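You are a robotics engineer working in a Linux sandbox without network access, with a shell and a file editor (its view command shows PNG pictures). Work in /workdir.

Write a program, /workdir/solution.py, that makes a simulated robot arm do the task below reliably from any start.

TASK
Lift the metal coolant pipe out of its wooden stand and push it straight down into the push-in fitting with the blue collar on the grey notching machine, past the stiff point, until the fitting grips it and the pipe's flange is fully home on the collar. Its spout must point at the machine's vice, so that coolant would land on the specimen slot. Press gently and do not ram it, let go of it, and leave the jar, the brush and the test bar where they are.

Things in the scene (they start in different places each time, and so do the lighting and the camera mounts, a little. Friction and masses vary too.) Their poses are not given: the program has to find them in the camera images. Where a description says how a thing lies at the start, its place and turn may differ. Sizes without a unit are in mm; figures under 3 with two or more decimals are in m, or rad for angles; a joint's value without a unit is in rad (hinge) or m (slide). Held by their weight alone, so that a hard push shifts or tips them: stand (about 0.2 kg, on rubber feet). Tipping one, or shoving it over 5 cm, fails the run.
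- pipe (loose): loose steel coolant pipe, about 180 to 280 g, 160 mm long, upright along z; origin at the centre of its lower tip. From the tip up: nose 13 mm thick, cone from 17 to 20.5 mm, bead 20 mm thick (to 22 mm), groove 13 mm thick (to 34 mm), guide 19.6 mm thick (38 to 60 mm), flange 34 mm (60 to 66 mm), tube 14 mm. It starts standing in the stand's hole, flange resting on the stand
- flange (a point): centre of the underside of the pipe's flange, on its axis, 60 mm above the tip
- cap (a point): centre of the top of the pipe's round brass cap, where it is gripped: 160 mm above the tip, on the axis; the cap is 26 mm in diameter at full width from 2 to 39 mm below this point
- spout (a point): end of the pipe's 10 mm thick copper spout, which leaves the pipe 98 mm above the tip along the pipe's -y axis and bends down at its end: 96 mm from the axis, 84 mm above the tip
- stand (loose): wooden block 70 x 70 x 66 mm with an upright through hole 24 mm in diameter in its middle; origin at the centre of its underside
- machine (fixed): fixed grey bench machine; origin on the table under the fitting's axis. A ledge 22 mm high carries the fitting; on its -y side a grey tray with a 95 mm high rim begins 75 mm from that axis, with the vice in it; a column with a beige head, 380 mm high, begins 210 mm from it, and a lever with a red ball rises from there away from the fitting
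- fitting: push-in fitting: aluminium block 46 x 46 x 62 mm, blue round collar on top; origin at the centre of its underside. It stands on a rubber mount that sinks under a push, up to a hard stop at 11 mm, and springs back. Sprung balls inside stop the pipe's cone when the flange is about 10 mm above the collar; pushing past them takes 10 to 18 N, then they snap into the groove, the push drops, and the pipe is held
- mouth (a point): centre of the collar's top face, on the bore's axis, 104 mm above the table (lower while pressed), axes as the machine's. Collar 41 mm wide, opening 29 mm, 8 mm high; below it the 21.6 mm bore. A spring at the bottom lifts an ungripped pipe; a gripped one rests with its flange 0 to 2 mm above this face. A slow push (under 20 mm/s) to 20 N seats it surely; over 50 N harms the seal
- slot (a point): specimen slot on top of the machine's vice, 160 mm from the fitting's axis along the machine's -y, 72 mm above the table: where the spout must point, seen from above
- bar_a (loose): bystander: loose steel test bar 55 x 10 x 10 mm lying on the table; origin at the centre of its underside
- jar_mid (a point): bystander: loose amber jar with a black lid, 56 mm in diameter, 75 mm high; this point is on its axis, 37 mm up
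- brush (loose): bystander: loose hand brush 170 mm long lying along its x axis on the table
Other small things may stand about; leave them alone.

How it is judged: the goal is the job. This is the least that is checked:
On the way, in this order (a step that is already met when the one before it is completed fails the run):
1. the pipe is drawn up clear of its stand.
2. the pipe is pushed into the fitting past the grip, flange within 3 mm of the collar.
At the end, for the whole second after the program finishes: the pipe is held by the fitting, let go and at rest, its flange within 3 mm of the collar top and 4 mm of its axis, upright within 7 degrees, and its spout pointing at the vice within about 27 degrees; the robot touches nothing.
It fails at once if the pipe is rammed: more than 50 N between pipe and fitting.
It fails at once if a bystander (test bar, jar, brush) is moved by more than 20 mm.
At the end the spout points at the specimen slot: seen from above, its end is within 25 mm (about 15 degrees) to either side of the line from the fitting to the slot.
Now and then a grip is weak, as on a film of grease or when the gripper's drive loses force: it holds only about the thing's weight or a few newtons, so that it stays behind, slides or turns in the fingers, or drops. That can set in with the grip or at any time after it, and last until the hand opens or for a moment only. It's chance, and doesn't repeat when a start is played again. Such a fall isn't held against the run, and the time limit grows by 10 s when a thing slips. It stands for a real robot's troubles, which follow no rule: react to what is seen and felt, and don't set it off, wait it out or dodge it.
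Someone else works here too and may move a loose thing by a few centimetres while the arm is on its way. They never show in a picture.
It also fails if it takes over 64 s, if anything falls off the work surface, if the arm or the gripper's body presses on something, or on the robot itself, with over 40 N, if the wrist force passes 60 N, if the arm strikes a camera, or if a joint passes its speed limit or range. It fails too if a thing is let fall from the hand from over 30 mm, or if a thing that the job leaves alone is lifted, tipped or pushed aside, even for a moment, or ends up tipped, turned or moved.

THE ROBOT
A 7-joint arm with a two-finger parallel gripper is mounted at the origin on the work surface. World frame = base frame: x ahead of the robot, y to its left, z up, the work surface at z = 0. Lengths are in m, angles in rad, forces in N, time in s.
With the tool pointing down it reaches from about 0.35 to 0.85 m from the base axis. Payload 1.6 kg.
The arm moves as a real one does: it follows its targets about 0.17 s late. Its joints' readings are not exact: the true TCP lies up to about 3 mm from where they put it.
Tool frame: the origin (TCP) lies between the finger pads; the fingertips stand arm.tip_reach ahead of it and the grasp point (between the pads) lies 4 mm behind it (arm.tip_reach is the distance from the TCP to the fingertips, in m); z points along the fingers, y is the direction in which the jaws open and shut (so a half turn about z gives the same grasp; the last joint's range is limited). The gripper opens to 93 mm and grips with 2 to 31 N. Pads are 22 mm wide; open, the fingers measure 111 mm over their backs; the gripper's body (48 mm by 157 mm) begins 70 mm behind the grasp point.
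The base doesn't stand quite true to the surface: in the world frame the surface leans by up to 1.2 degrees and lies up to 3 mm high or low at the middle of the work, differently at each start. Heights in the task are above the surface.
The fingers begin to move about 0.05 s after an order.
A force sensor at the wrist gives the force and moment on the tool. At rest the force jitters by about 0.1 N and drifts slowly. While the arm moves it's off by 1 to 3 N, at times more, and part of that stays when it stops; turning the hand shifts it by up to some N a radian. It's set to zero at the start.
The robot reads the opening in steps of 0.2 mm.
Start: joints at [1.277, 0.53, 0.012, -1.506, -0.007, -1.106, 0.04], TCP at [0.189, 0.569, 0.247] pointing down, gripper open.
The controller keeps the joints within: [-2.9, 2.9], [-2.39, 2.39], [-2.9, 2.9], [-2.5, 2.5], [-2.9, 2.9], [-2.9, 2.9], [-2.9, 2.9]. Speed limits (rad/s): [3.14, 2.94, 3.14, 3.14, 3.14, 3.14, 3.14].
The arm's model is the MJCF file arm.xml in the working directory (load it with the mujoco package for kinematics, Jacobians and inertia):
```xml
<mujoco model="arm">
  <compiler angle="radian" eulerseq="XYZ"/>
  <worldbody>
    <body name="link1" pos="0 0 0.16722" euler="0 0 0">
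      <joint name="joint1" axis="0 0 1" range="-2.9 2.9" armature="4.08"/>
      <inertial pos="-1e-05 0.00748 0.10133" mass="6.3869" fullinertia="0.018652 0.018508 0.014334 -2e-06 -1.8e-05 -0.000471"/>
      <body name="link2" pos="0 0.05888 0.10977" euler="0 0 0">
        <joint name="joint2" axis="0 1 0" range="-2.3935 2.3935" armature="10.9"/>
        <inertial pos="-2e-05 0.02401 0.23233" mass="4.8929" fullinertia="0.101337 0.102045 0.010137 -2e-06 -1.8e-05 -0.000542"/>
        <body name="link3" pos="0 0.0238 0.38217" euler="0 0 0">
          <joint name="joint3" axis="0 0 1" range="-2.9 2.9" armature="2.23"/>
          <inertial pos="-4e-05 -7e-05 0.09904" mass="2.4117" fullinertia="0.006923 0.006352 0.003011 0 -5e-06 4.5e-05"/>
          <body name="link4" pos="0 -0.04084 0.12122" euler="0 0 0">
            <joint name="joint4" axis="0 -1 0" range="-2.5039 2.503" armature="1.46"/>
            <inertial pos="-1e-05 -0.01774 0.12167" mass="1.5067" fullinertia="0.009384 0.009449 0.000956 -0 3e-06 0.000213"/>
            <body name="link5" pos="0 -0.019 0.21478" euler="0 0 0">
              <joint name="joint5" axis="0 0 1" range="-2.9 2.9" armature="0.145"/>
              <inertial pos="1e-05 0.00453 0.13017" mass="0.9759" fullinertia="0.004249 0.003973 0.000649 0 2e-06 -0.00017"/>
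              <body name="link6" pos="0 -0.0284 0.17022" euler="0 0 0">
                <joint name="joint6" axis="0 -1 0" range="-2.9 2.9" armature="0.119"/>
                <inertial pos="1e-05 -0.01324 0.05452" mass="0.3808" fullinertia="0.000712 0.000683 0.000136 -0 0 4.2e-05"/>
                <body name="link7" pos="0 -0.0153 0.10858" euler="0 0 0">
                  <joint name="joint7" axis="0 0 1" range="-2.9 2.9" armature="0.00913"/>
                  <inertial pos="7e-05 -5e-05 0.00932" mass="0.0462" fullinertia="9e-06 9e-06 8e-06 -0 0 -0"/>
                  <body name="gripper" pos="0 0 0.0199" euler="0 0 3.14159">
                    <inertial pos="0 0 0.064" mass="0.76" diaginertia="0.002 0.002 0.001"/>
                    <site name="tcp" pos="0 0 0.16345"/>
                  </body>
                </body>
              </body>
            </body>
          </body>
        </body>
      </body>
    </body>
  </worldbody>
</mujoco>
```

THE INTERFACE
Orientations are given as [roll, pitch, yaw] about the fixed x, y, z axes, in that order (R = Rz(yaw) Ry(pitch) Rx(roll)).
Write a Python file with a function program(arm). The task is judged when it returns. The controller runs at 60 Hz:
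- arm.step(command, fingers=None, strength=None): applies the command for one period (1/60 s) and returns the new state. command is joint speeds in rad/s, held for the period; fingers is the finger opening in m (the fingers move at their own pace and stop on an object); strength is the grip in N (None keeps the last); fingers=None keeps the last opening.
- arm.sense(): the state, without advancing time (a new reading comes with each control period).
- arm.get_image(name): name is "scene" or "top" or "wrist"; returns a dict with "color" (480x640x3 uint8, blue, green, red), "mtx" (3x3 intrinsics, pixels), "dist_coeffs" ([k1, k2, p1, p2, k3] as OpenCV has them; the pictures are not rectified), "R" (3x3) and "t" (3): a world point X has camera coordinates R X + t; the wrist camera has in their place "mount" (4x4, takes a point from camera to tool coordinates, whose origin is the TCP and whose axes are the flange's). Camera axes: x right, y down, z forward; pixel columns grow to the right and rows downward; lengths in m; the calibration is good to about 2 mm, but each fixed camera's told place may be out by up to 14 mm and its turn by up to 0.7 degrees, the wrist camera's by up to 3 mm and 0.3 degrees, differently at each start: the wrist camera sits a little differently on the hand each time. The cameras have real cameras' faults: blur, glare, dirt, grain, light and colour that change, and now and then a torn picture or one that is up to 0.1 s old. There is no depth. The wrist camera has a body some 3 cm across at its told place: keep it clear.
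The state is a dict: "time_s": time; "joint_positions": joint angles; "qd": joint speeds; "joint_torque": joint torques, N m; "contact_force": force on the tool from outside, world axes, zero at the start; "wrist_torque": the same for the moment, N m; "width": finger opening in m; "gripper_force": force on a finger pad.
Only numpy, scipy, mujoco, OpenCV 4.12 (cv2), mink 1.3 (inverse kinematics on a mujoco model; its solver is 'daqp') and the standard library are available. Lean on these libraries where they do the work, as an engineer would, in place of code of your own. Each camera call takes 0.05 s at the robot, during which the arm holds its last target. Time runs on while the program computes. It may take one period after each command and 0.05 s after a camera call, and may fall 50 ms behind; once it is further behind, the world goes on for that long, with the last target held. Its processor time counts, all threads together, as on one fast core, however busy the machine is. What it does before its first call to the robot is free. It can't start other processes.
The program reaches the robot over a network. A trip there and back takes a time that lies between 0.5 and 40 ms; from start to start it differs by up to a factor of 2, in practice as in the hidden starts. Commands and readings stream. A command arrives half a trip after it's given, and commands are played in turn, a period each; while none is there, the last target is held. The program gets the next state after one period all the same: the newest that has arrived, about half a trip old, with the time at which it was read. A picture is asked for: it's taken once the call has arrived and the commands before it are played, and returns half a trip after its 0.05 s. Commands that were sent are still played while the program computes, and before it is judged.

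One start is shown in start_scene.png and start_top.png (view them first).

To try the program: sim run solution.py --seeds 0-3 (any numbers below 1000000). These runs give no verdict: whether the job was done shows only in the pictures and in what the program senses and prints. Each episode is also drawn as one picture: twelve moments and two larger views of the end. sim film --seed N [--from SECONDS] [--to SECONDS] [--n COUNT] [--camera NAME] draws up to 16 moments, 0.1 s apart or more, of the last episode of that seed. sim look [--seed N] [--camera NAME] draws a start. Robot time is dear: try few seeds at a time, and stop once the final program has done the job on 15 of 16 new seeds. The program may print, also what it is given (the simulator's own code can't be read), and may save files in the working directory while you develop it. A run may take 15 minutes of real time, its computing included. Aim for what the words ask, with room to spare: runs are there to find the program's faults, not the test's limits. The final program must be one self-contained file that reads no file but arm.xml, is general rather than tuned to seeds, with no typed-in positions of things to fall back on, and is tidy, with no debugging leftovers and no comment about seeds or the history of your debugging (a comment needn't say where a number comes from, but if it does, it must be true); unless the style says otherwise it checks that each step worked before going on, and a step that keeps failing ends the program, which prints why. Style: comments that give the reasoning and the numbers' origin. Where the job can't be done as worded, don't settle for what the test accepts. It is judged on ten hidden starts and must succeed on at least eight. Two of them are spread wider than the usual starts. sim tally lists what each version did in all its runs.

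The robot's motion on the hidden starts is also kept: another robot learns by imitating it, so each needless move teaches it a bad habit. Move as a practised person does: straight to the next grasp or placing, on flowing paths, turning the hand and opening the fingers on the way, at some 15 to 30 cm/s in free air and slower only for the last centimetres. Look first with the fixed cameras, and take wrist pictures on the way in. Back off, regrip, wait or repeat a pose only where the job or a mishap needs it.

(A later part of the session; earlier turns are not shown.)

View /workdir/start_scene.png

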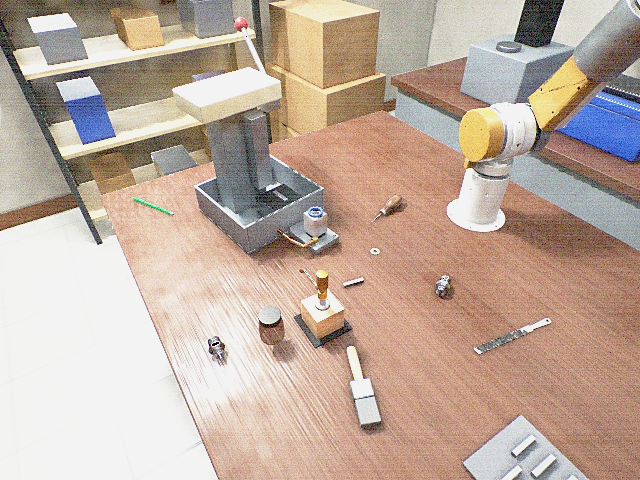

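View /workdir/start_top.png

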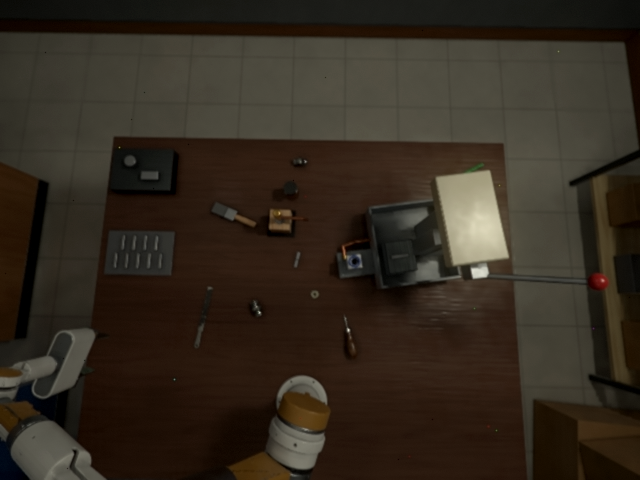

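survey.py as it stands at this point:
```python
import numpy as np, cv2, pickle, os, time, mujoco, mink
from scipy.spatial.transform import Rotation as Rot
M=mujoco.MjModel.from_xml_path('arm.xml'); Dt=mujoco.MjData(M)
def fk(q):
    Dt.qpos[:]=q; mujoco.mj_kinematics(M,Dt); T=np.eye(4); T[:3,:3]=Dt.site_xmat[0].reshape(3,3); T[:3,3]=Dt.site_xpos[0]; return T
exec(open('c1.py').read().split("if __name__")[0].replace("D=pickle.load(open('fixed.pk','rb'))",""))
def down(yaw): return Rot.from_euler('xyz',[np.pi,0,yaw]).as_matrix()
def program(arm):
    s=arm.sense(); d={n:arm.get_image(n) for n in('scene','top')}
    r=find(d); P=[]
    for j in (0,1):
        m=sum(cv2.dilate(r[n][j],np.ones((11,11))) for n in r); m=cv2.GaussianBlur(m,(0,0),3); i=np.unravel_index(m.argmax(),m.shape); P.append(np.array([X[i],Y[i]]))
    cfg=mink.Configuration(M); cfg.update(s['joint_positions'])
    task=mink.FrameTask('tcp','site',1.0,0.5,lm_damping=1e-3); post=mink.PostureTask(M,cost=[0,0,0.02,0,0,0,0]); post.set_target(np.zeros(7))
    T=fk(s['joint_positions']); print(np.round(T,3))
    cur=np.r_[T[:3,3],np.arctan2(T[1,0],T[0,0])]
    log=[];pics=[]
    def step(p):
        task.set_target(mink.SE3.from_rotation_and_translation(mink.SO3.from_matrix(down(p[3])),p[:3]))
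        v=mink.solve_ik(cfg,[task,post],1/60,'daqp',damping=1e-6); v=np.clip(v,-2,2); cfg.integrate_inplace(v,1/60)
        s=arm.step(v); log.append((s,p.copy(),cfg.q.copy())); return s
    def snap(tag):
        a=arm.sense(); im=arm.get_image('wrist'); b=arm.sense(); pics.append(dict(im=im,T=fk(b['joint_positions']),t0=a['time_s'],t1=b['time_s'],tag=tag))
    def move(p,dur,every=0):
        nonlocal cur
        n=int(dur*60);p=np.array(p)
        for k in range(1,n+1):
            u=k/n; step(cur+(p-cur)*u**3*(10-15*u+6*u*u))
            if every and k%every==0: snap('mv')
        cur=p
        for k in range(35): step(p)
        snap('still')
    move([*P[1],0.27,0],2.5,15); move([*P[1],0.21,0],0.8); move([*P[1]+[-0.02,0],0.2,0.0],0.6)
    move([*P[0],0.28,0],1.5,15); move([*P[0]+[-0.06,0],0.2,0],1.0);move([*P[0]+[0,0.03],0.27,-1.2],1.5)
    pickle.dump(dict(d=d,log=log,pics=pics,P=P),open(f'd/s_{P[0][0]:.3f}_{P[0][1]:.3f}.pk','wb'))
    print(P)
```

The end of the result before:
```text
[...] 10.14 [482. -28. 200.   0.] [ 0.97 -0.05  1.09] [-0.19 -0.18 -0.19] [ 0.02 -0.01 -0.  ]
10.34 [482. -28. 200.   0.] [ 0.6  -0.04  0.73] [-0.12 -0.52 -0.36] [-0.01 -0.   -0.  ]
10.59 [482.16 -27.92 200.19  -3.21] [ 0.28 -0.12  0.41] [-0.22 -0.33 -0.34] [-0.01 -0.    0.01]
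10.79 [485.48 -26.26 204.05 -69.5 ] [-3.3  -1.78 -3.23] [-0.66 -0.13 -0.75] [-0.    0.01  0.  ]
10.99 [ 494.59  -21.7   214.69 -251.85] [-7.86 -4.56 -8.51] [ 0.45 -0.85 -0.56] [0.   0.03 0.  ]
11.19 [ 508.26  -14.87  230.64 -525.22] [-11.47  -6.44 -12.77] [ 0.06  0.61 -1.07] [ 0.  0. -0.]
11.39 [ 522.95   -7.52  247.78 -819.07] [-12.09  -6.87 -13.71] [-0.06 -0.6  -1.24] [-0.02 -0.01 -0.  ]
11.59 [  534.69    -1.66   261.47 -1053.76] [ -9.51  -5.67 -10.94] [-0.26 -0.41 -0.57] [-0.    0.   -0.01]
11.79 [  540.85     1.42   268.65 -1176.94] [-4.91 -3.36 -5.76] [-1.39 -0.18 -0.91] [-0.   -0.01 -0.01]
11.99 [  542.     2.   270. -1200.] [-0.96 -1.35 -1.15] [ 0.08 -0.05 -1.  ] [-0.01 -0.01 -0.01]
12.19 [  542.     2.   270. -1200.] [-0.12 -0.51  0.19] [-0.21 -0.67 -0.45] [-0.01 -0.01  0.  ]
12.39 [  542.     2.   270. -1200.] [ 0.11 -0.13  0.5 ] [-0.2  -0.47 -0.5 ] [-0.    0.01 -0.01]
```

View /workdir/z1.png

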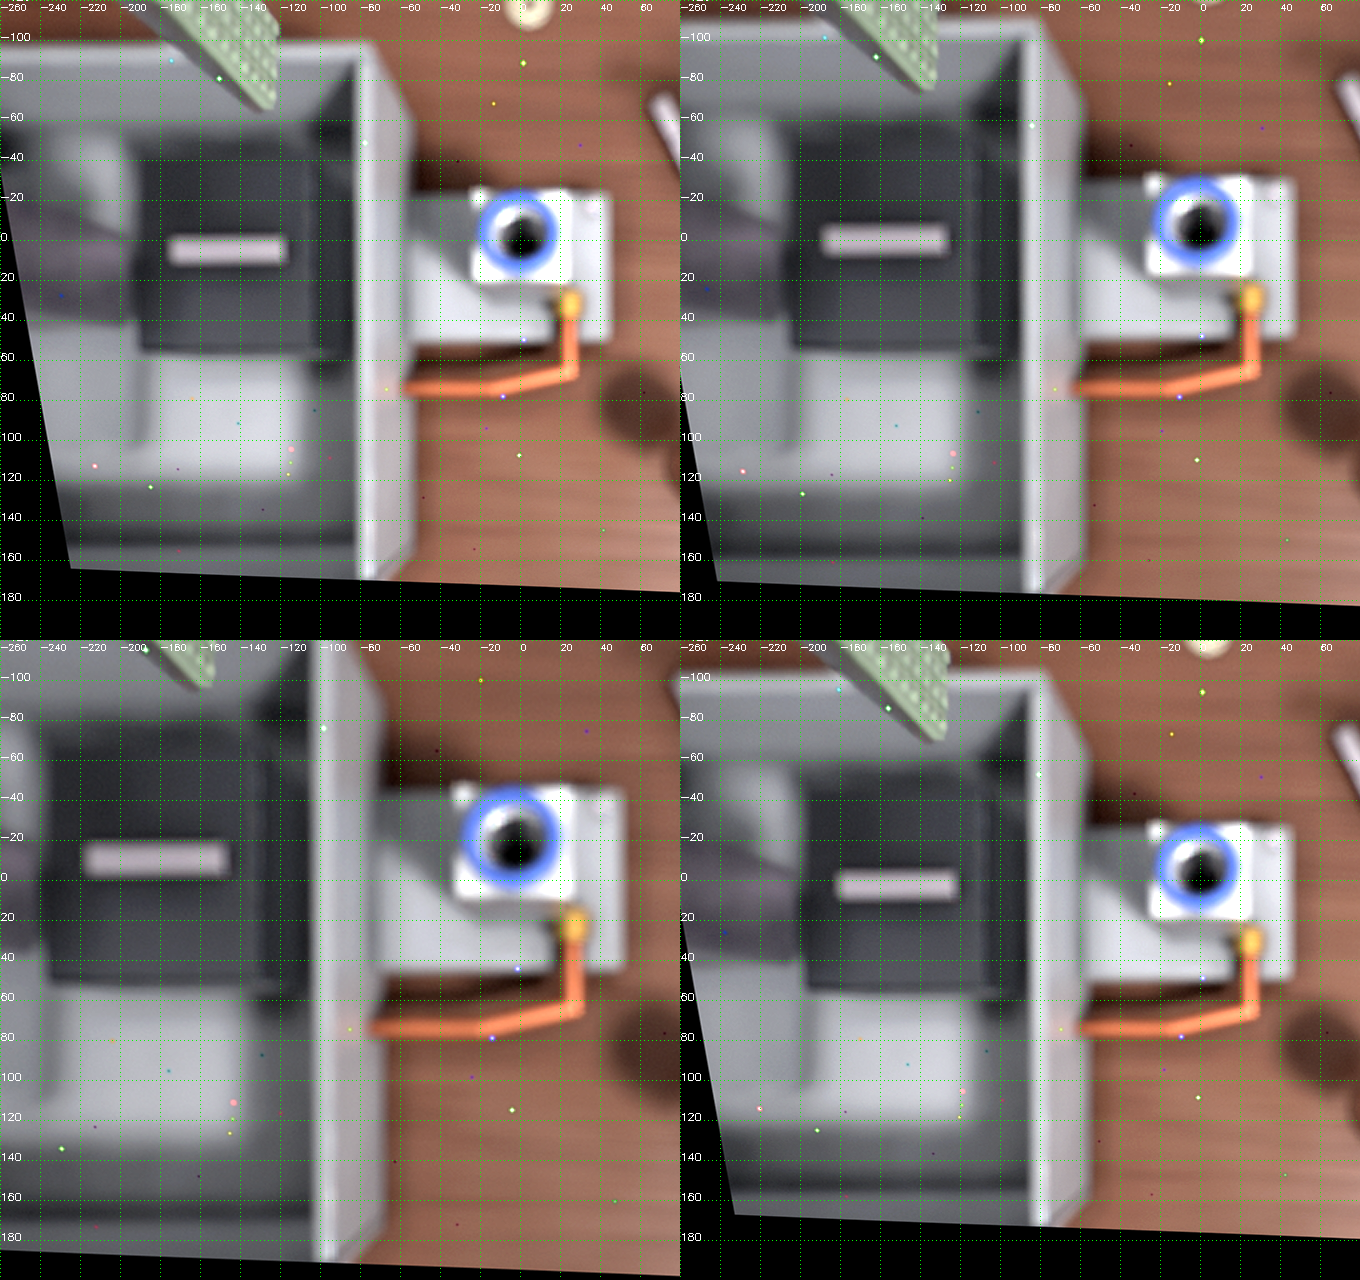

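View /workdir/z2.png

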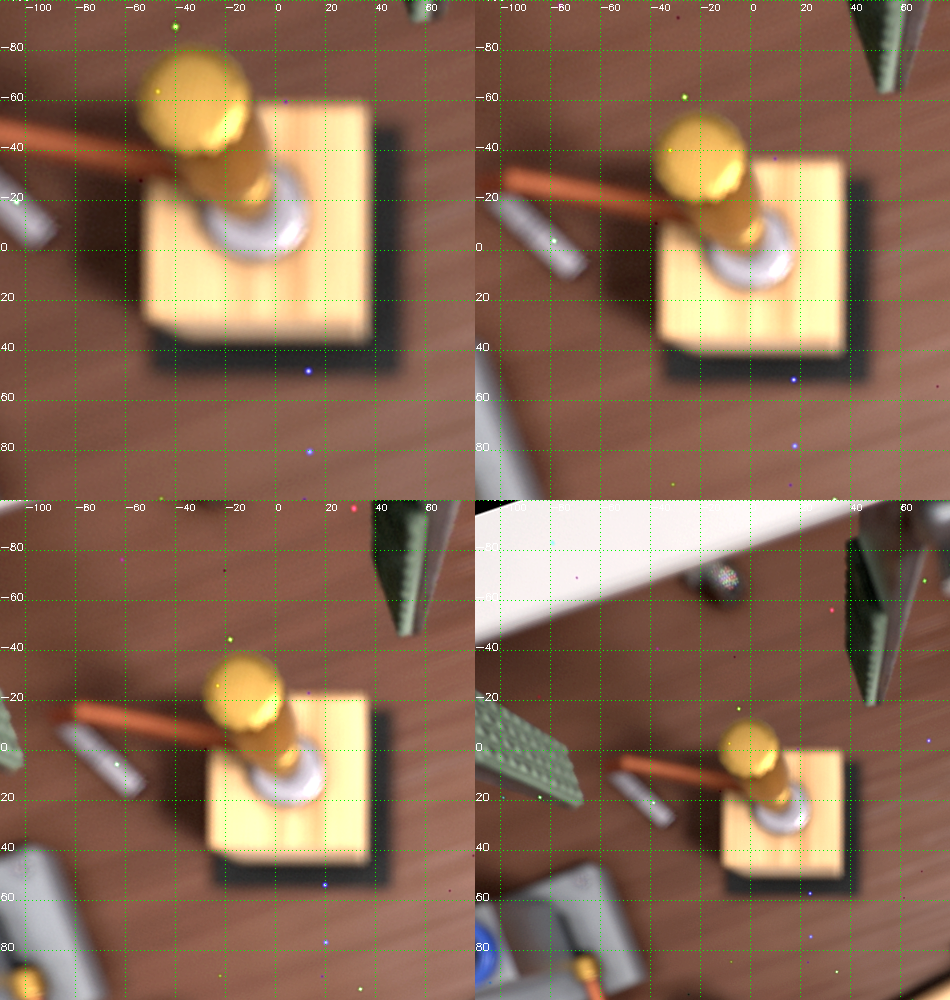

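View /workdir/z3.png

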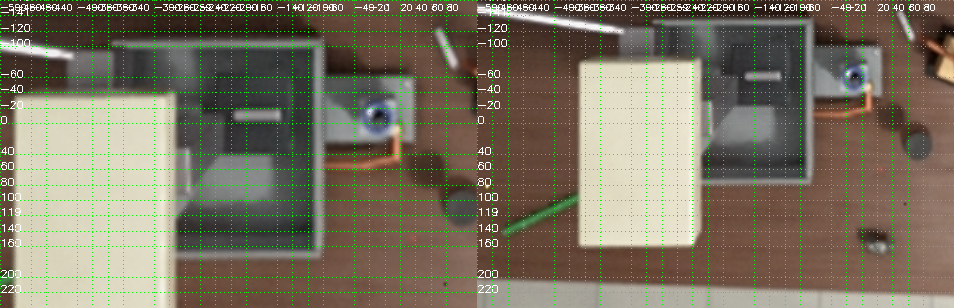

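```bash
cd /workdir; python - <<'E'
s=open('survey.py').read()
a=s.index("    move([*P[1],0.27,0]")
s=s[:a]+'''    p=[0.5099,0.1637];f=[0.5386,-0.0283]
    arm.step(np.zeros(7),fingers=0.06)
    move([*p,0.23,-0.47],2.2); move([*p,0.143,-0.47],1.0)
    arm.step(np.zeros(7),fingers=0.0,strength=31); move(cur,0.2)
    move([*p,0.27,-0.47],1.2); move([f[0],f[1]+0.04,0.27,0.037],1.2); move([*f,0.265,0.037],0.6); move([*f,0.235,0.037],0.6)
    for k in range(500):
        cur=cur+[0,0,-(0.04 if cur[2]>0.205 else 0.012)/60,0]; s=step(cur)
        if s['contact_force'][2]>24: break
    move(cur,0.1)
    for k in range(200):
        cur=cur+[0,0,0.015/60,0]; s=step(cur)
        if s['contact_force'][2]<3: break
    move(cur,0.1)
    arm.step(np.zeros(7),fingers=0.07); move(cur,0.1); move(cur+[0,0,0.06,0],0.7)
    pickle.dump(dict(d=d,log=log,pics=pics,P=P),open('d/ins.pk','wb'))
'''
open('ins.py','w').write(s)
E
sim run ins.py --seeds 3; cat > v2.py <<'E'
import pickle,cv2,numpy as np,sys,mujoco
S=pickle.load(open('d/ins.pk','rb'))
st=[cv2.convertScaleAbs(p['im']['color'],alpha=1.5) for p in S['pics']]; print(len(st))
st=st[:8]+st[-1:]
cv2.imwrite('z1.png',np.vstack([np.hstack(st[i:i+3]) for i in (0,3,6)]))
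M=mujoco.MjModel.from_xml_path('arm.xml'); Dt=mujoco.MjData(M)
def fk(q):
    Dt.qpos[:]=q; mujoco.mj_kinematics(M,Dt); return Dt.site_xpos[0].copy()
np.set_printoptions(precision=2,suppress=True,linewidth=200)
for s,p,q in S['log'][::4]:
  if 4.4<s['time_s']<7.2 or s['time_s']>11.3: print(round(s['time_s'],2),round(p[2]*1000,1),(fk(s['joint_positions']))*1000,s['contact_force'],s['wrist_torque'],round(s['width']*1000,1),round(s['gripper_force'],1))
E
python v2.py
```

View /workdir/z1.png

```text
seed 3: ran (21.37 s)
  peaks (forces smoothed over 0.04 s; joint_speed as a share of its limit): {'wrist_N': 32.87, 'joint_speed': 0.38}
  printed:
    [[ 0.315  0.949 -0.     0.189]
     [ 0.949 -0.315 -0.001  0.569]
     [-0.001 -0.    -1.     0.246]
     [ 0.     0.     0.     1.   ]]
seed 3 drawn, picture: /workdir/pics/film_21_3.png
1 run
11
4.45 143.0 [510.51 163.9  144.11] [-0.4  -0.48 -0.04] [-0.01  0.01 -0.  ] 60.0 0.0
4.52 143.0 [510.46 163.88 143.99] [-0.46 -0.35 -0.24] [-0.02  0.   -0.01] 60.0 0.0
4.66 143.0 [510.37 163.85 143.73] [-0.34 -0.33 -0.04] [-0.02  0.01  0.01] 58.8 0.0
4.72 143.0 [510.35 163.84 143.66] [-0.37 -0.3  -0.22] [-0.01  0.01 -0.  ] 45.8 0.0
4.79 143.0 [510.26 163.75 143.62] [-2.5  -3.53  1.88] [-0.42  0.28  0.01] 27.5 0.8
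4.86 143.0 [510.19 163.73 143.59] [-1.31 -1.28  1.91] [-0.28  0.16 -0.  ] 25.2 31.0
4.92 143.0 [510.2  163.73 143.59] [-0.95 -1.41  1.87] [-0.26  0.15  0.01] 25.2 31.0
4.99 143.0 [510.2  163.73 143.59] [-1.16 -1.45  1.98] [-0.29  0.15 -0.01] 25.2 31.0
5.06 143.0 [510.21 163.73 143.59] [-1.03 -1.47  1.98] [-0.29  0.15 -0.01] 25.2 31.0
5.12 143.0 [510.2  163.72 143.59] [-0.93 -1.4   1.99] [-0.29  0.14 -0.01] 25.2 31.0
5.19 143.0 [510.2  163.73 143.59] [-0.95 -1.46  2.03] [-0.28  0.15 -0.01] 25.2 31.0
5.26 143.0 [510.21 163.73 143.59] [-0.99 -1.49  2.01] [-0.29  0.14 -0.01] 25.2 31.0
5.33 143.0 [510.21 163.73 143.59] [-0.94 -1.44  1.97] [-0.29  0.12  0.01] 25.2 31.0
5.39 143.0 [510.2  163.73 143.59] [-1.06 -1.47  1.97] [-0.28  0.14  0.01] 25.2 31.0
5.51 143.2 [510.2  163.73 143.59] [-1.   -1.53  1.94] [-0.28  0.12  0.  ] 25.2 31.0
5.58 144.5 [510.21 163.73 143.59] [-1.03 -1.48  1.95] [-0.28  0.13 -0.01] 25.2 31.0
5.64 147.5 [510.1  163.7  143.59] [-0.42 -1.19  1.48] [-0.18  0.02 -0.01] 25.2 31.0
5.71 152.7 [509.57 163.55 143.87] [-0.14  0.35 -2.36] [ 0.01 -0.02 -0.02] 25.2 31.0
5.78 160.1 [508.63 163.22 145.65] [ 0.66 -0.52 -3.83] [ 0.09 -0.12 -0.01] 25.2 31.0
5.84 169.7 [508.77 163.26 150.12] [-0.55 -0.76 -3.91] [ 0.06 -0.08 -0.02] 25.2 31.0
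5.91 180.9 [509.08 163.37 157.2 ] [-1.77 -0.04 -3.89] [ 0.02  0.02 -0.  ] 25.2 31.0
5.97 193.4 [509.54 163.53 166.48] [ 0.47  0.62 -3.48] [ 0.01 -0.02 -0.  ] 25.2 31.0
6.04 206.5 [509.87 163.66 177.35] [-0.55 -1.39 -2.4 ] [ 0.02 -0.02 -0.01] 25.2 31.0
6.11 219.6 [510.02 163.71 189.3 ] [ 0.47 -0.85 -2.25] [-0.   -0.01 -0.01] 25.2 31.0
6.17 232.1 [510.14 163.75 201.97] [-0.62 -1.78 -3.08] [ 0.02 -0.01 -0.02] 25.2 31.0
6.24 243.3 [510.29 163.8  214.92] [-1.38  0.32 -2.42] [ 0.01 -0.01 -0.  ] 25.2 31.0
6.31 252.9 [510.43 163.85 227.54] [-1.05  0.7  -3.3 ] [ 0.02 -0.02  0.01] 25.2 31.0
6.38 260.3 [510.54 163.9  239.23] [-0.2   0.38 -3.83] [ 0.02 -0.01  0.  ] 25.2 31.0
6.44 265.5 [510.62 163.93 249.43] [ 0.01 -0.61 -3.22] [ 0.    0.01 -0.  ] 25.2 31.0
6.51 268.5 [510.65 163.94 257.72] [-0.46 -0.89 -2.23] [ 0.01 -0.01  0.  ] 25.2 31.0
6.58 269.8 [510.62 163.92 263.68] [-0.21 -0.13 -1.94] [-0.    0.    0.01] 25.2 31.0
6.64 270.0 [510.5  163.88 267.28] [ 0.24  0.39 -2.24] [ 0.   -0.    0.01] 25.2 31.0
6.71 270.0 [510.29 163.81 268.95] [-0.21 -0.04 -2.75] [-0.   -0.01  0.  ] 25.2 31.0
6.78 270.0 [510.06 163.72 269.45] [ 0.13 -0.18 -2.83] [ 0.02 -0.01 -0.03] 25.2 31.0
6.84 270.0 [509.9  163.66 269.64] [-0.27 -0.4  -3.22] [ 0.01 -0.01 -0.  ] 25.2 31.0
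6.91 270.0 [509.88 163.66 269.76] [-0.14 -0.46 -2.98] [ 0.01 -0.01  0.  ] 25.2 31.0
6.97 270.0 [509.94 163.68 269.87] [-0.25 -0.31 -3.09] [ 0.02 -0.02 -0.01] 25.2 31.0
7.04 270.0 [510.   163.7  269.97] [-0.25 -0.68 -3.05] [ 0.01 -0.02 -0.01] 25.2 31.0
7.11 270.0 [510.04 163.72 270.11] [-0.14 -0.51 -3.  ] [ 0.01 -0.01 -0.  ] 25.2 31.0
7.17 270.0 [510.07 163.72 270.26] [-0.37 -0.66 -3.12] [ 0.   -0.   -0.01] 25.2 31.0
11.32 235.0 [539.03 -28.4  235.58] [-0.   -0.52 -3.25] [ 0.01 -0.01 -0.01] 25.2 31.0
11.39 235.0 [538.99 -28.4  235.54] [ 0.04 -0.54 -3.07] [ 0.02 -0.01  0.  ] 25.2 31.0
11.46 235.0 [538.96 -28.4  235.54] [-0.   -0.55 -3.18] [ 0.02 -0.   -0.01] 25.2 31.0
11.53 235.0 [538.96 -28.4  235.57] [ 0.03 -0.43 -3.18] [ 0.02 -0.01 -0.01] 25.2 31.0
11.64 232.3 [538.96 -28.4  235.61] [ 0.   -0.48 -3.09] [0.01 0.   0.  ] 25.2 31.0
11.71 229.7 [539.15 -28.4  235.37] [-0.1  -0.21 -2.79] [0.01 0.   0.  ] 25.2 31.0
11.78 227.0 [539.26 -28.41 234.26] [-0.25 -0.74 -2.95] [ 0.02 -0.01 -0.02] 25.2 31.0
11.84 224.3 [539.15 -28.4  232.05] [ 0.05 -0.02 -3.49] [ 0.02 -0.   -0.01] 25.2 31.0
11.91 221.7 [538.96 -28.4  229.17] [ 0.73 -0.52 -2.97] [0.01 0.   0.  ] 25.2 31.0
11.97 219.0 [538.85 -28.4  226.16] [ 0.15 -0.1  -3.51] [ 0.01 -0.   -0.02] 25.2 31.0
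12.04 216.3 [538.83 -28.4  223.27] [-0.1  -0.37 -3.28] [ 0. -0.  0.] 25.2 31.0
12.11 213.7 [538.86 -28.4  220.55] [ 0.16 -0.44 -2.71] [ 0.02 -0.02 -0.01] 25.2 31.0
12.18 211.0 [538.9  -28.4  217.94] [ 0.16 -0.45 -2.6 ] [ 0.03  0.   -0.  ] 25.2 31.0
12.24 208.3 [538.93 -28.4  215.35] [-0.08 -0.47 -2.5 ] [0.01 0.   0.  ] 25.2 31.0
12.31 205.7 [538.94 -28.4  212.75] [-0.52 -0.27 -2.04] [ 0.01  0.05 -0.01] 25.2 31.0
12.38 204.4 [538.68 -28.39 210.07] [-0.98 -0.06 -2.62] [ 0.01  0.19 -0.01] 25.2 31.0
12.44 203.6 [538.56 -28.39 207.5 ] [-0.44 -0.57 -3.27] [0.02 0.16 0.  ] 25.2 31.0
12.51 202.8 [538.55 -28.39 205.66] [-0.69 -0.2  -3.15] [ 0.01  0.15 -0.  ] 25.2 31.0
12.57 202.0 [538.69 -28.4  204.54] [-0.41 -0.01 -3.23] [ 0.    0.16 -0.  ] 25.2 31.0
12.64 201.2 [538.81 -28.4  203.78] [-0.31 -0.52 -3.05] [ 0.    0.18 -0.01] 25.2 31.0
12.71 200.4 [538.88 -28.4  203.09] [-0.66 -0.06 -3.01] [ 0.01  0.2  -0.01] 25.2 31.0
12.78 199.6 [538.9  -28.4  202.34] [-0.76 -0.46 -2.94] [ 0.    0.2  -0.01] 25.2 31.0
12.84 198.8 [538.92 -28.4  201.53] [-1.13 -0.32 -2.69] [-0.    0.22 -0.01] 25.2 31.0
12.91 198.0 [538.93 -28.4  200.67] [-0.52 -0.04 -3.06] [ 0.    0.21 -0.01] 25.2 31.0
12.97 197.2 [538.94 -28.4  199.82] [-0.47 -0.11 -3.16] [ 0.    0.21 -0.01] 25.2 31.0
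13.04 196.4 [538.95 -28.4  198.99] [-0.66 -0.37 -2.9 ] [ 0.01  0.21 -0.01] 25.2 31.0
13.11 195.6 [538.95 -28.4  198.16] [-0.91 -0.36 -3.06] [-0.01  0.22 -0.  ] 25.2 31.0
13.18 194.8 [538.96 -28.4  197.36] [-0.64 -0.28 -3.07] [0.   0.19 0.01] 25.2 31.0
13.24 194.0 [538.97 -28.4  196.56] [-1.   -0.59 -2.96] [ 0.   0.2 -0. ] 25.2 31.0
13.31 193.2 [538.97 -28.4  195.76] [-1.09 -0.51 -2.88] [ 0.    0.2  -0.01] 25.2 31.0
13.38 192.4 [538.97 -28.4  194.96] [-0.2  -0.59 -2.6 ] [ 0.01  0.19 -0.02] 25.2 31.0
13.44 191.6 [538.98 -28.41 194.16] [-0.59 -0.33 -3.  ] [0.01 0.2  0.01] 25.2 31.0
13.51 190.8 [538.96 -28.4  193.35] [-0.44 -0.09 -3.06] [ 0.02  0.21 -0.01] 25.2 31.0
13.57 190.0 [538.94 -28.4  192.54] [-0.88 -0.25 -3.52] [ 0.01  0.21 -0.  ] 25.2 31.0
13.64 189.2 [538.94 -28.4  191.74] [-0.3  -0.33 -2.93] [0.02 0.22 0.01] 25.2 31.0
13.71 188.4 [538.99 -28.42 190.99] [-0.79 -0.6  -1.82] [-0.09  0.24  0.  ] 25.2 31.0
13.78 187.6 [539.11 -28.42 190.33] [-1.07 -0.95 -0.53] [-0.11  0.28 -0.01] 25.2 31.0
13.84 186.8 [539.19 -28.42 189.65] [-1.1  -0.88 -0.14] [-0.11  0.29 -0.  ] 25.2 31.0
13.91 186.0 [539.23 -28.43 188.93] [-0.99 -0.66  0.45] [-0.1   0.32 -0.01] 25.2 31.0
13.97 185.2 [539.18 -28.43 188.14] [-1.53 -0.24  1.11] [-0.07  0.37  0.  ] 25.2 31.0
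14.04 184.4 [539.22 -28.43 187.36] [-1.69 -0.09  2.39] [-0.05  0.39 -0.01] 25.2 31.0
14.11 183.6 [539.31 -28.43 186.62] [-1.75 -0.13  3.05] [-0.06  0.4  -0.  ] 25.2 31.0
14.18 182.8 [539.39 -28.44 185.88] [-1.34 -0.38  4.01] [-0.05  0.41 -0.  ] 25.2 31.0
14.24 182.0 [539.44 -28.44 185.12] [-1.53 -0.46  4.64] [-0.04  0.43 -0.01] 25.2 31.0
14.31 181.2 [539.49 -28.44 184.37] [-1.22 -0.21  5.53] [-0.03  0.43  0.01] 25.2 31.0
14.38 180.4 [539.59 -28.44 183.68] [-1.36 -0.36  6.61] [-0.04  0.45 -0.02] 25.2 31.0
14.44 179.6 [539.7  -28.45 183.02] [-1.49 -0.52  7.16] [-0.04  0.49 -0.01] 25.2 31.0
14.51 178.8 [539.81 -28.45 182.35] [-1.82 -0.09  7.91] [-0.02  0.49 -0.  ] 25.2 31.0
14.57 178.0 [539.94 -28.45 181.68] [-1.83 -0.65  8.19] [-0.03  0.47  0.01] 25.2 31.0
14.64 177.2 [539.97 -28.44 180.9 ] [-2.07 -0.42  8.46] [0.08 0.45 0.01] 25.2 31.0
14.71 176.4 [540.09 -28.44 180.2 ] [-2.08  0.18  9.05] [0.12 0.47 0.01] 25.2 31.0
14.78 175.6 [540.18 -28.45 179.52] [-1.98  0.06  9.98] [0.11 0.49 0.02] 25.2 31.0
14.84 174.8 [540.28 -28.45 178.86] [-2.2  -0.53 10.71] [0.1  0.54 0.02] 25.2 31.0
14.91 174.0 [540.19 -28.32 177.97] [-2.04  1.62  7.52] [0.55 0.47 0.04] 25.2 31.0
14.97 173.2 [539.25 -28.22 176.31] [-1.45  0.01  1.54] [ 0.05  0.28 -0.01] 25.2 31.0
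15.04 172.4 [539.08 -28.23 175.04] [-1.82 -0.77  4.89] [0.06 0.33 0.01] 25.2 31.0
15.11 171.6 [539.31 -28.26 174.41] [-1.63 -0.34  5.97] [ 0.08  0.42 -0.01] 25.2 31.0
15.18 170.8 [539.43 -28.27 173.8 ] [-1.72 -0.32  7.08] [0.09 0.47 0.01] 25.2 31.0
15.24 170.0 [539.45 -28.27 173.15] [-2.52 -0.44  7.81] [0.11 0.5  0.02] 25.2 31.0
15.31 169.2 [539.49 -28.29 172.49] [-2.57 -0.2   8.43] [0.13 0.53 0.  ] 25.2 31.0
15.38 168.4 [539.55 -28.29 171.83] [-2.16  0.04  9.43] [0.12 0.59 0.  ] 25.2 31.0
15.44 167.6 [539.6  -28.3  171.15] [-2.77 -0.58 10.12] [0.14 0.61 0.03] 25.2 31.0
15.51 166.8 [539.64 -28.31 170.47] [-2.37 -0.13 10.77] [0.15 0.67 0.  ] 25.2 31.0
15.57 166.0 [539.94 -28.43 170.17] [-3.45  0.11 20.36] [0.3  0.83 0.02] 25.2 31.0
15.64 165.2 [540.2  -28.52 170.12] [-4.22  0.63 23.26] [0.36 1.04 0.02] 25.2 31.0
15.71 165.0 [540.45 -28.61 170.03] [-5.15  0.7  27.64] [0.43 1.24 0.03] 25.2 31.0
15.78 165.0 [540.64 -28.7  169.94] [-5.94  1.15 31.32] [0.52 1.41 0.02] 25.2 31.0
15.84 165.0 [541.03 -28.75 169.91] [-5.5   0.87 31.23] [0.47 1.32 0.02] 25.2 31.0
15.91 165.0 [541.07 -28.76 169.9 ] [-5.62  1.06 31.86] [0.49 1.35 0.02] 25.2 31.0
15.97 165.0 [541.1  -28.76 169.89] [-5.71  0.91 31.95] [0.48 1.38 0.02] 25.2 31.0
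16.04 165.0 [541.11 -28.77 169.89] [-5.95  0.87 32.02] [0.49 1.39 0.03] 25.2 31.0
16.11 165.0 [541.11 -28.76 169.89] [-5.96  0.91 31.93] [0.48 1.4  0.02] 25.2 31.0
16.18 165.0 [541.11 -28.77 169.89] [-5.82  0.89 31.94] [0.48 1.39 0.03] 25.2 31.0
16.24 165.0 [541.11 -28.77 169.89] [-5.81  0.97 31.91] [0.48 1.41 0.02] 25.2 31.0
16.31 165.0 [541.11 -28.77 169.89] [-5.9   0.98 31.98] [0.48 1.4  0.02] 25.2 31.0
16.43 165.5 [541.12 -28.77 169.89] [-5.99  0.87 31.9 ] [0.48 1.42 0.02] 25.2 31.0
16.49 166.5 [541.11 -28.77 169.89] [-5.98  0.93 32.01] [0.49 1.4  0.03] 25.2 31.0
16.56 167.5 [541.09 -28.77 169.89] [-5.66  0.86 31.77] [0.48 1.35 0.02] 25.2 31.0
16.62 168.5 [540.95 -28.75 169.99] [-4.48  0.85 26.64] [0.44 1.08 0.01] 25.2 31.0
16.69 169.5 [540.72 -28.74 170.13] [-3.27  0.24 20.48] [ 0.39  0.83 -0.01] 25.2 31.0
16.76 170.5 [540.4  -28.72 170.27] [-1.9   0.25 14.54] [ 0.36  0.6  -0.01] 25.2 31.0
16.82 171.5 [539.87 -28.69 170.41] [-1.84  0.44  9.22] [ 0.31  0.49 -0.  ] 25.2 31.0
16.89 172.5 [539.45 -28.7  170.72] [-1.7   0.51  8.61] [ 0.26  0.35 -0.  ] 25.2 31.0
16.96 173.5 [539.26 -28.7  171.37] [-1.04  0.56  8.1 ] [0.2  0.27 0.01] 25.2 31.0
17.02 174.5 [539.2  -28.7  172.23] [-0.72  0.1   6.78] [ 0.18  0.23 -0.02] 25.2 31.0
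17.09 175.5 [539.11 -28.69 173.1 ] [-0.53  0.52  5.95] [0.17 0.2  0.  ] 25.2 31.0
17.16 176.5 [539.   -28.69 173.94] [-0.16  0.49  4.17] [ 0.17  0.16 -0.01] 25.2 31.0
17.23 177.5 [538.85 -28.68 174.77] [0.11 0.27 3.36] [ 0.17  0.12 -0.  ] 25.2 31.0
17.29 177.7 [538.66 -28.67 175.68] [0.17 0.11 1.94] [ 0.16  0.08 -0.01] 25.2 31.0
17.36 177.7 [538.66 -28.67 176.66] [-0.29  0.02  2.26] [ 0.17  0.11 -0.01] 25.2 31.0
17.43 177.7 [538.74 -28.66 177.41] [-0.79  0.15  1.95] [ 0.15  0.13 -0.01] 25.2 31.0
17.49 177.7 [538.76 -28.64 177.8 ] [-0.52  0.3   1.58] [ 0.14  0.14 -0.  ] 25.2 31.0
17.56 177.7 [538.77 -28.58 177.95] [-0.61  0.1   1.7 ] [ 0.08  0.13 -0.02] 25.2 31.0
17.62 177.7 [538.79 -28.54 178.01] [-0.52 -0.12  1.59] [ 0.07  0.13 -0.  ] 25.2 31.0
17.69 177.7 [538.82 -28.52 178.06] [-0.4  -0.13  1.76] [0.06 0.15 0.  ] 25.2 31.0
17.76 177.7 [538.84 -28.51 178.12] [-0.24 -0.04  1.65] [ 0.04  0.14 -0.01] 25.2 31.0
17.82 177.7 [538.86 -28.5  178.17] [-0.51  0.06  1.4 ] [0.01 0.14 0.01] 25.2 31.0
17.89 177.7 [538.88 -28.48 178.22] [-0.48 -0.14  1.55] [-0.    0.16 -0.  ] 25.2 31.0
18.03 177.7 [538.91 -28.46 178.28] [-0.45 -0.26  1.59] [-0.01  0.14  0.02] 25.2 31.0
18.1 177.7 [538.93 -28.38 178.27] [-0.15 -0.09 -0.35] [-0.01  0.01  0.  ] 35.5 0.0
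18.17 177.7 [538.93 -28.33 178.25] [ 0.22 -0.29 -0.36] [-0.01 -0.    0.01] 53.1 0.0
18.23 177.7 [538.93 -28.32 178.26] [ 0.17 -0.25 -0.36] [-0.    0.01  0.01] 65.7 0.0
18.3 177.7 [538.93 -28.32 178.26] [ 0.23 -0.17 -0.42] [-0.02  0.01  0.  ] 69.0 0.0
18.37 177.7 [538.93 -28.32 178.26] [ 0.17 -0.25 -0.28] [ 0.01  0.01 -0.01] 69.8 0.0
18.43 177.7 [538.93 -28.33 178.26] [ 0.26 -0.24 -0.28] [-0.    0.    0.01] 70.0 0.0
18.5 177.7 [538.93 -28.32 178.25] [ 0.19 -0.25 -0.34] [-0.02  0.01  0.  ] 70.0 0.0
18.57 177.7 [538.93 -28.32 178.25] [ 0.27 -0.26 -0.25] [-0.01  0.    0.01] 70.0 0.0
18.63 177.7 [538.93 -28.32 178.25] [ 0.26 -0.33 -0.38] [ 0.01 -0.01 -0.  ] 70.0 0.0
18.75 177.8 [538.94 -28.32 178.26] [ 0.18 -0.3  -0.37] [ 0.    0.02 -0.  ] 70.0 0.0
18.82 178.6 [538.99 -28.32 178.29] [ 0.25 -0.29 -0.43] [-0.   -0.01  0.01] 70.0 0.0
18.88 181.9 [539.03 -28.33 178.4 ] [ 0.35 -0.11 -0.61] [ 0.01 -0.01 -0.01] 70.0 0.0
18.95 188.3 [538.76 -28.32 179.2 ] [ 0.49 -0.07 -0.55] [-0.  0.  0.] 70.0 0.0
19.02 197.3 [538.44 -28.31 181.73] [-0.23 -0.17 -1.03] [-0.01  0.01 -0.02] 70.0 0.0
19.08 207.7 [538.34 -28.32 186.91] [ 0.03 -0.4  -1.44] [-0.01 -0.   -0.  ] 70.0 0.0
19.15 218.2 [538.56 -28.32 194.85] [ 0.69 -0.07 -1.6 ] [ 0.01  0.01 -0.  ] 70.0 0.0
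19.22 227.2 [539.01 -28.33 204.73] [-0.03 -0.99 -0.6 ] [-0.01  0.02  0.  ] 70.0 0.0
19.28 233.6 [539.45 -28.33 215.09] [-0.35 -1.14  0.07] [-0.    0.01 -0.02] 70.0 0.0
19.35 236.9 [539.8  -28.34 224.53] [-0.57 -1.33  0.19] [ 0.   -0.   -0.01] 70.0 0.0
19.42 237.7 [539.98 -28.34 231.76] [-0.2  -1.28  0.3 ] [-0.    0.02 -0.01] 70.0 0.0
19.48 237.7 [539.88 -28.34 236.03] [ 0.42 -0.92 -0.71] [-0.01  0.01 -0.01] 70.0 0.0
19.55 237.7 [539.48 -28.34 237.62] [ 0.69 -0.41 -0.38] [-0.02  0.01  0.  ] 70.0 0.0
19.62 237.7 [539.   -28.33 237.85] [ 0.07 -0.65 -0.5 ] [-0.    0.   -0.01] 70.0 0.0
19.68 237.7 [538.72 -28.33 237.91] [ 0.2  -0.41 -0.37] [-0.01  0.01 -0.01] 70.0 0.0
19.75 237.7 [538.69 -28.32 237.98] [ 0.15 -0.5  -0.37] [ 0.01  0.02 -0.  ] 70.0 0.0
19.82 237.7 [538.73 -28.33 238.05] [ 0.25 -0.63 -0.44] [-0.   -0.01 -0.01] 70.0 0.0
19.88 237.7 [538.78 -28.33 238.1 ] [ 0.23 -0.39 -0.47] [-0.01 -0.    0.01] 70.0 0.0
19.95 237.7 [538.81 -28.33 238.14] [ 0.14 -0.37 -0.4 ] [-0.01  0.   -0.01] 70.0 0.0
20.02 237.7 [538.84 -28.33 238.16] [ 0.24 -0.26 -0.36] [-0.02  0.02  0.  ] 70.0 0.0
```

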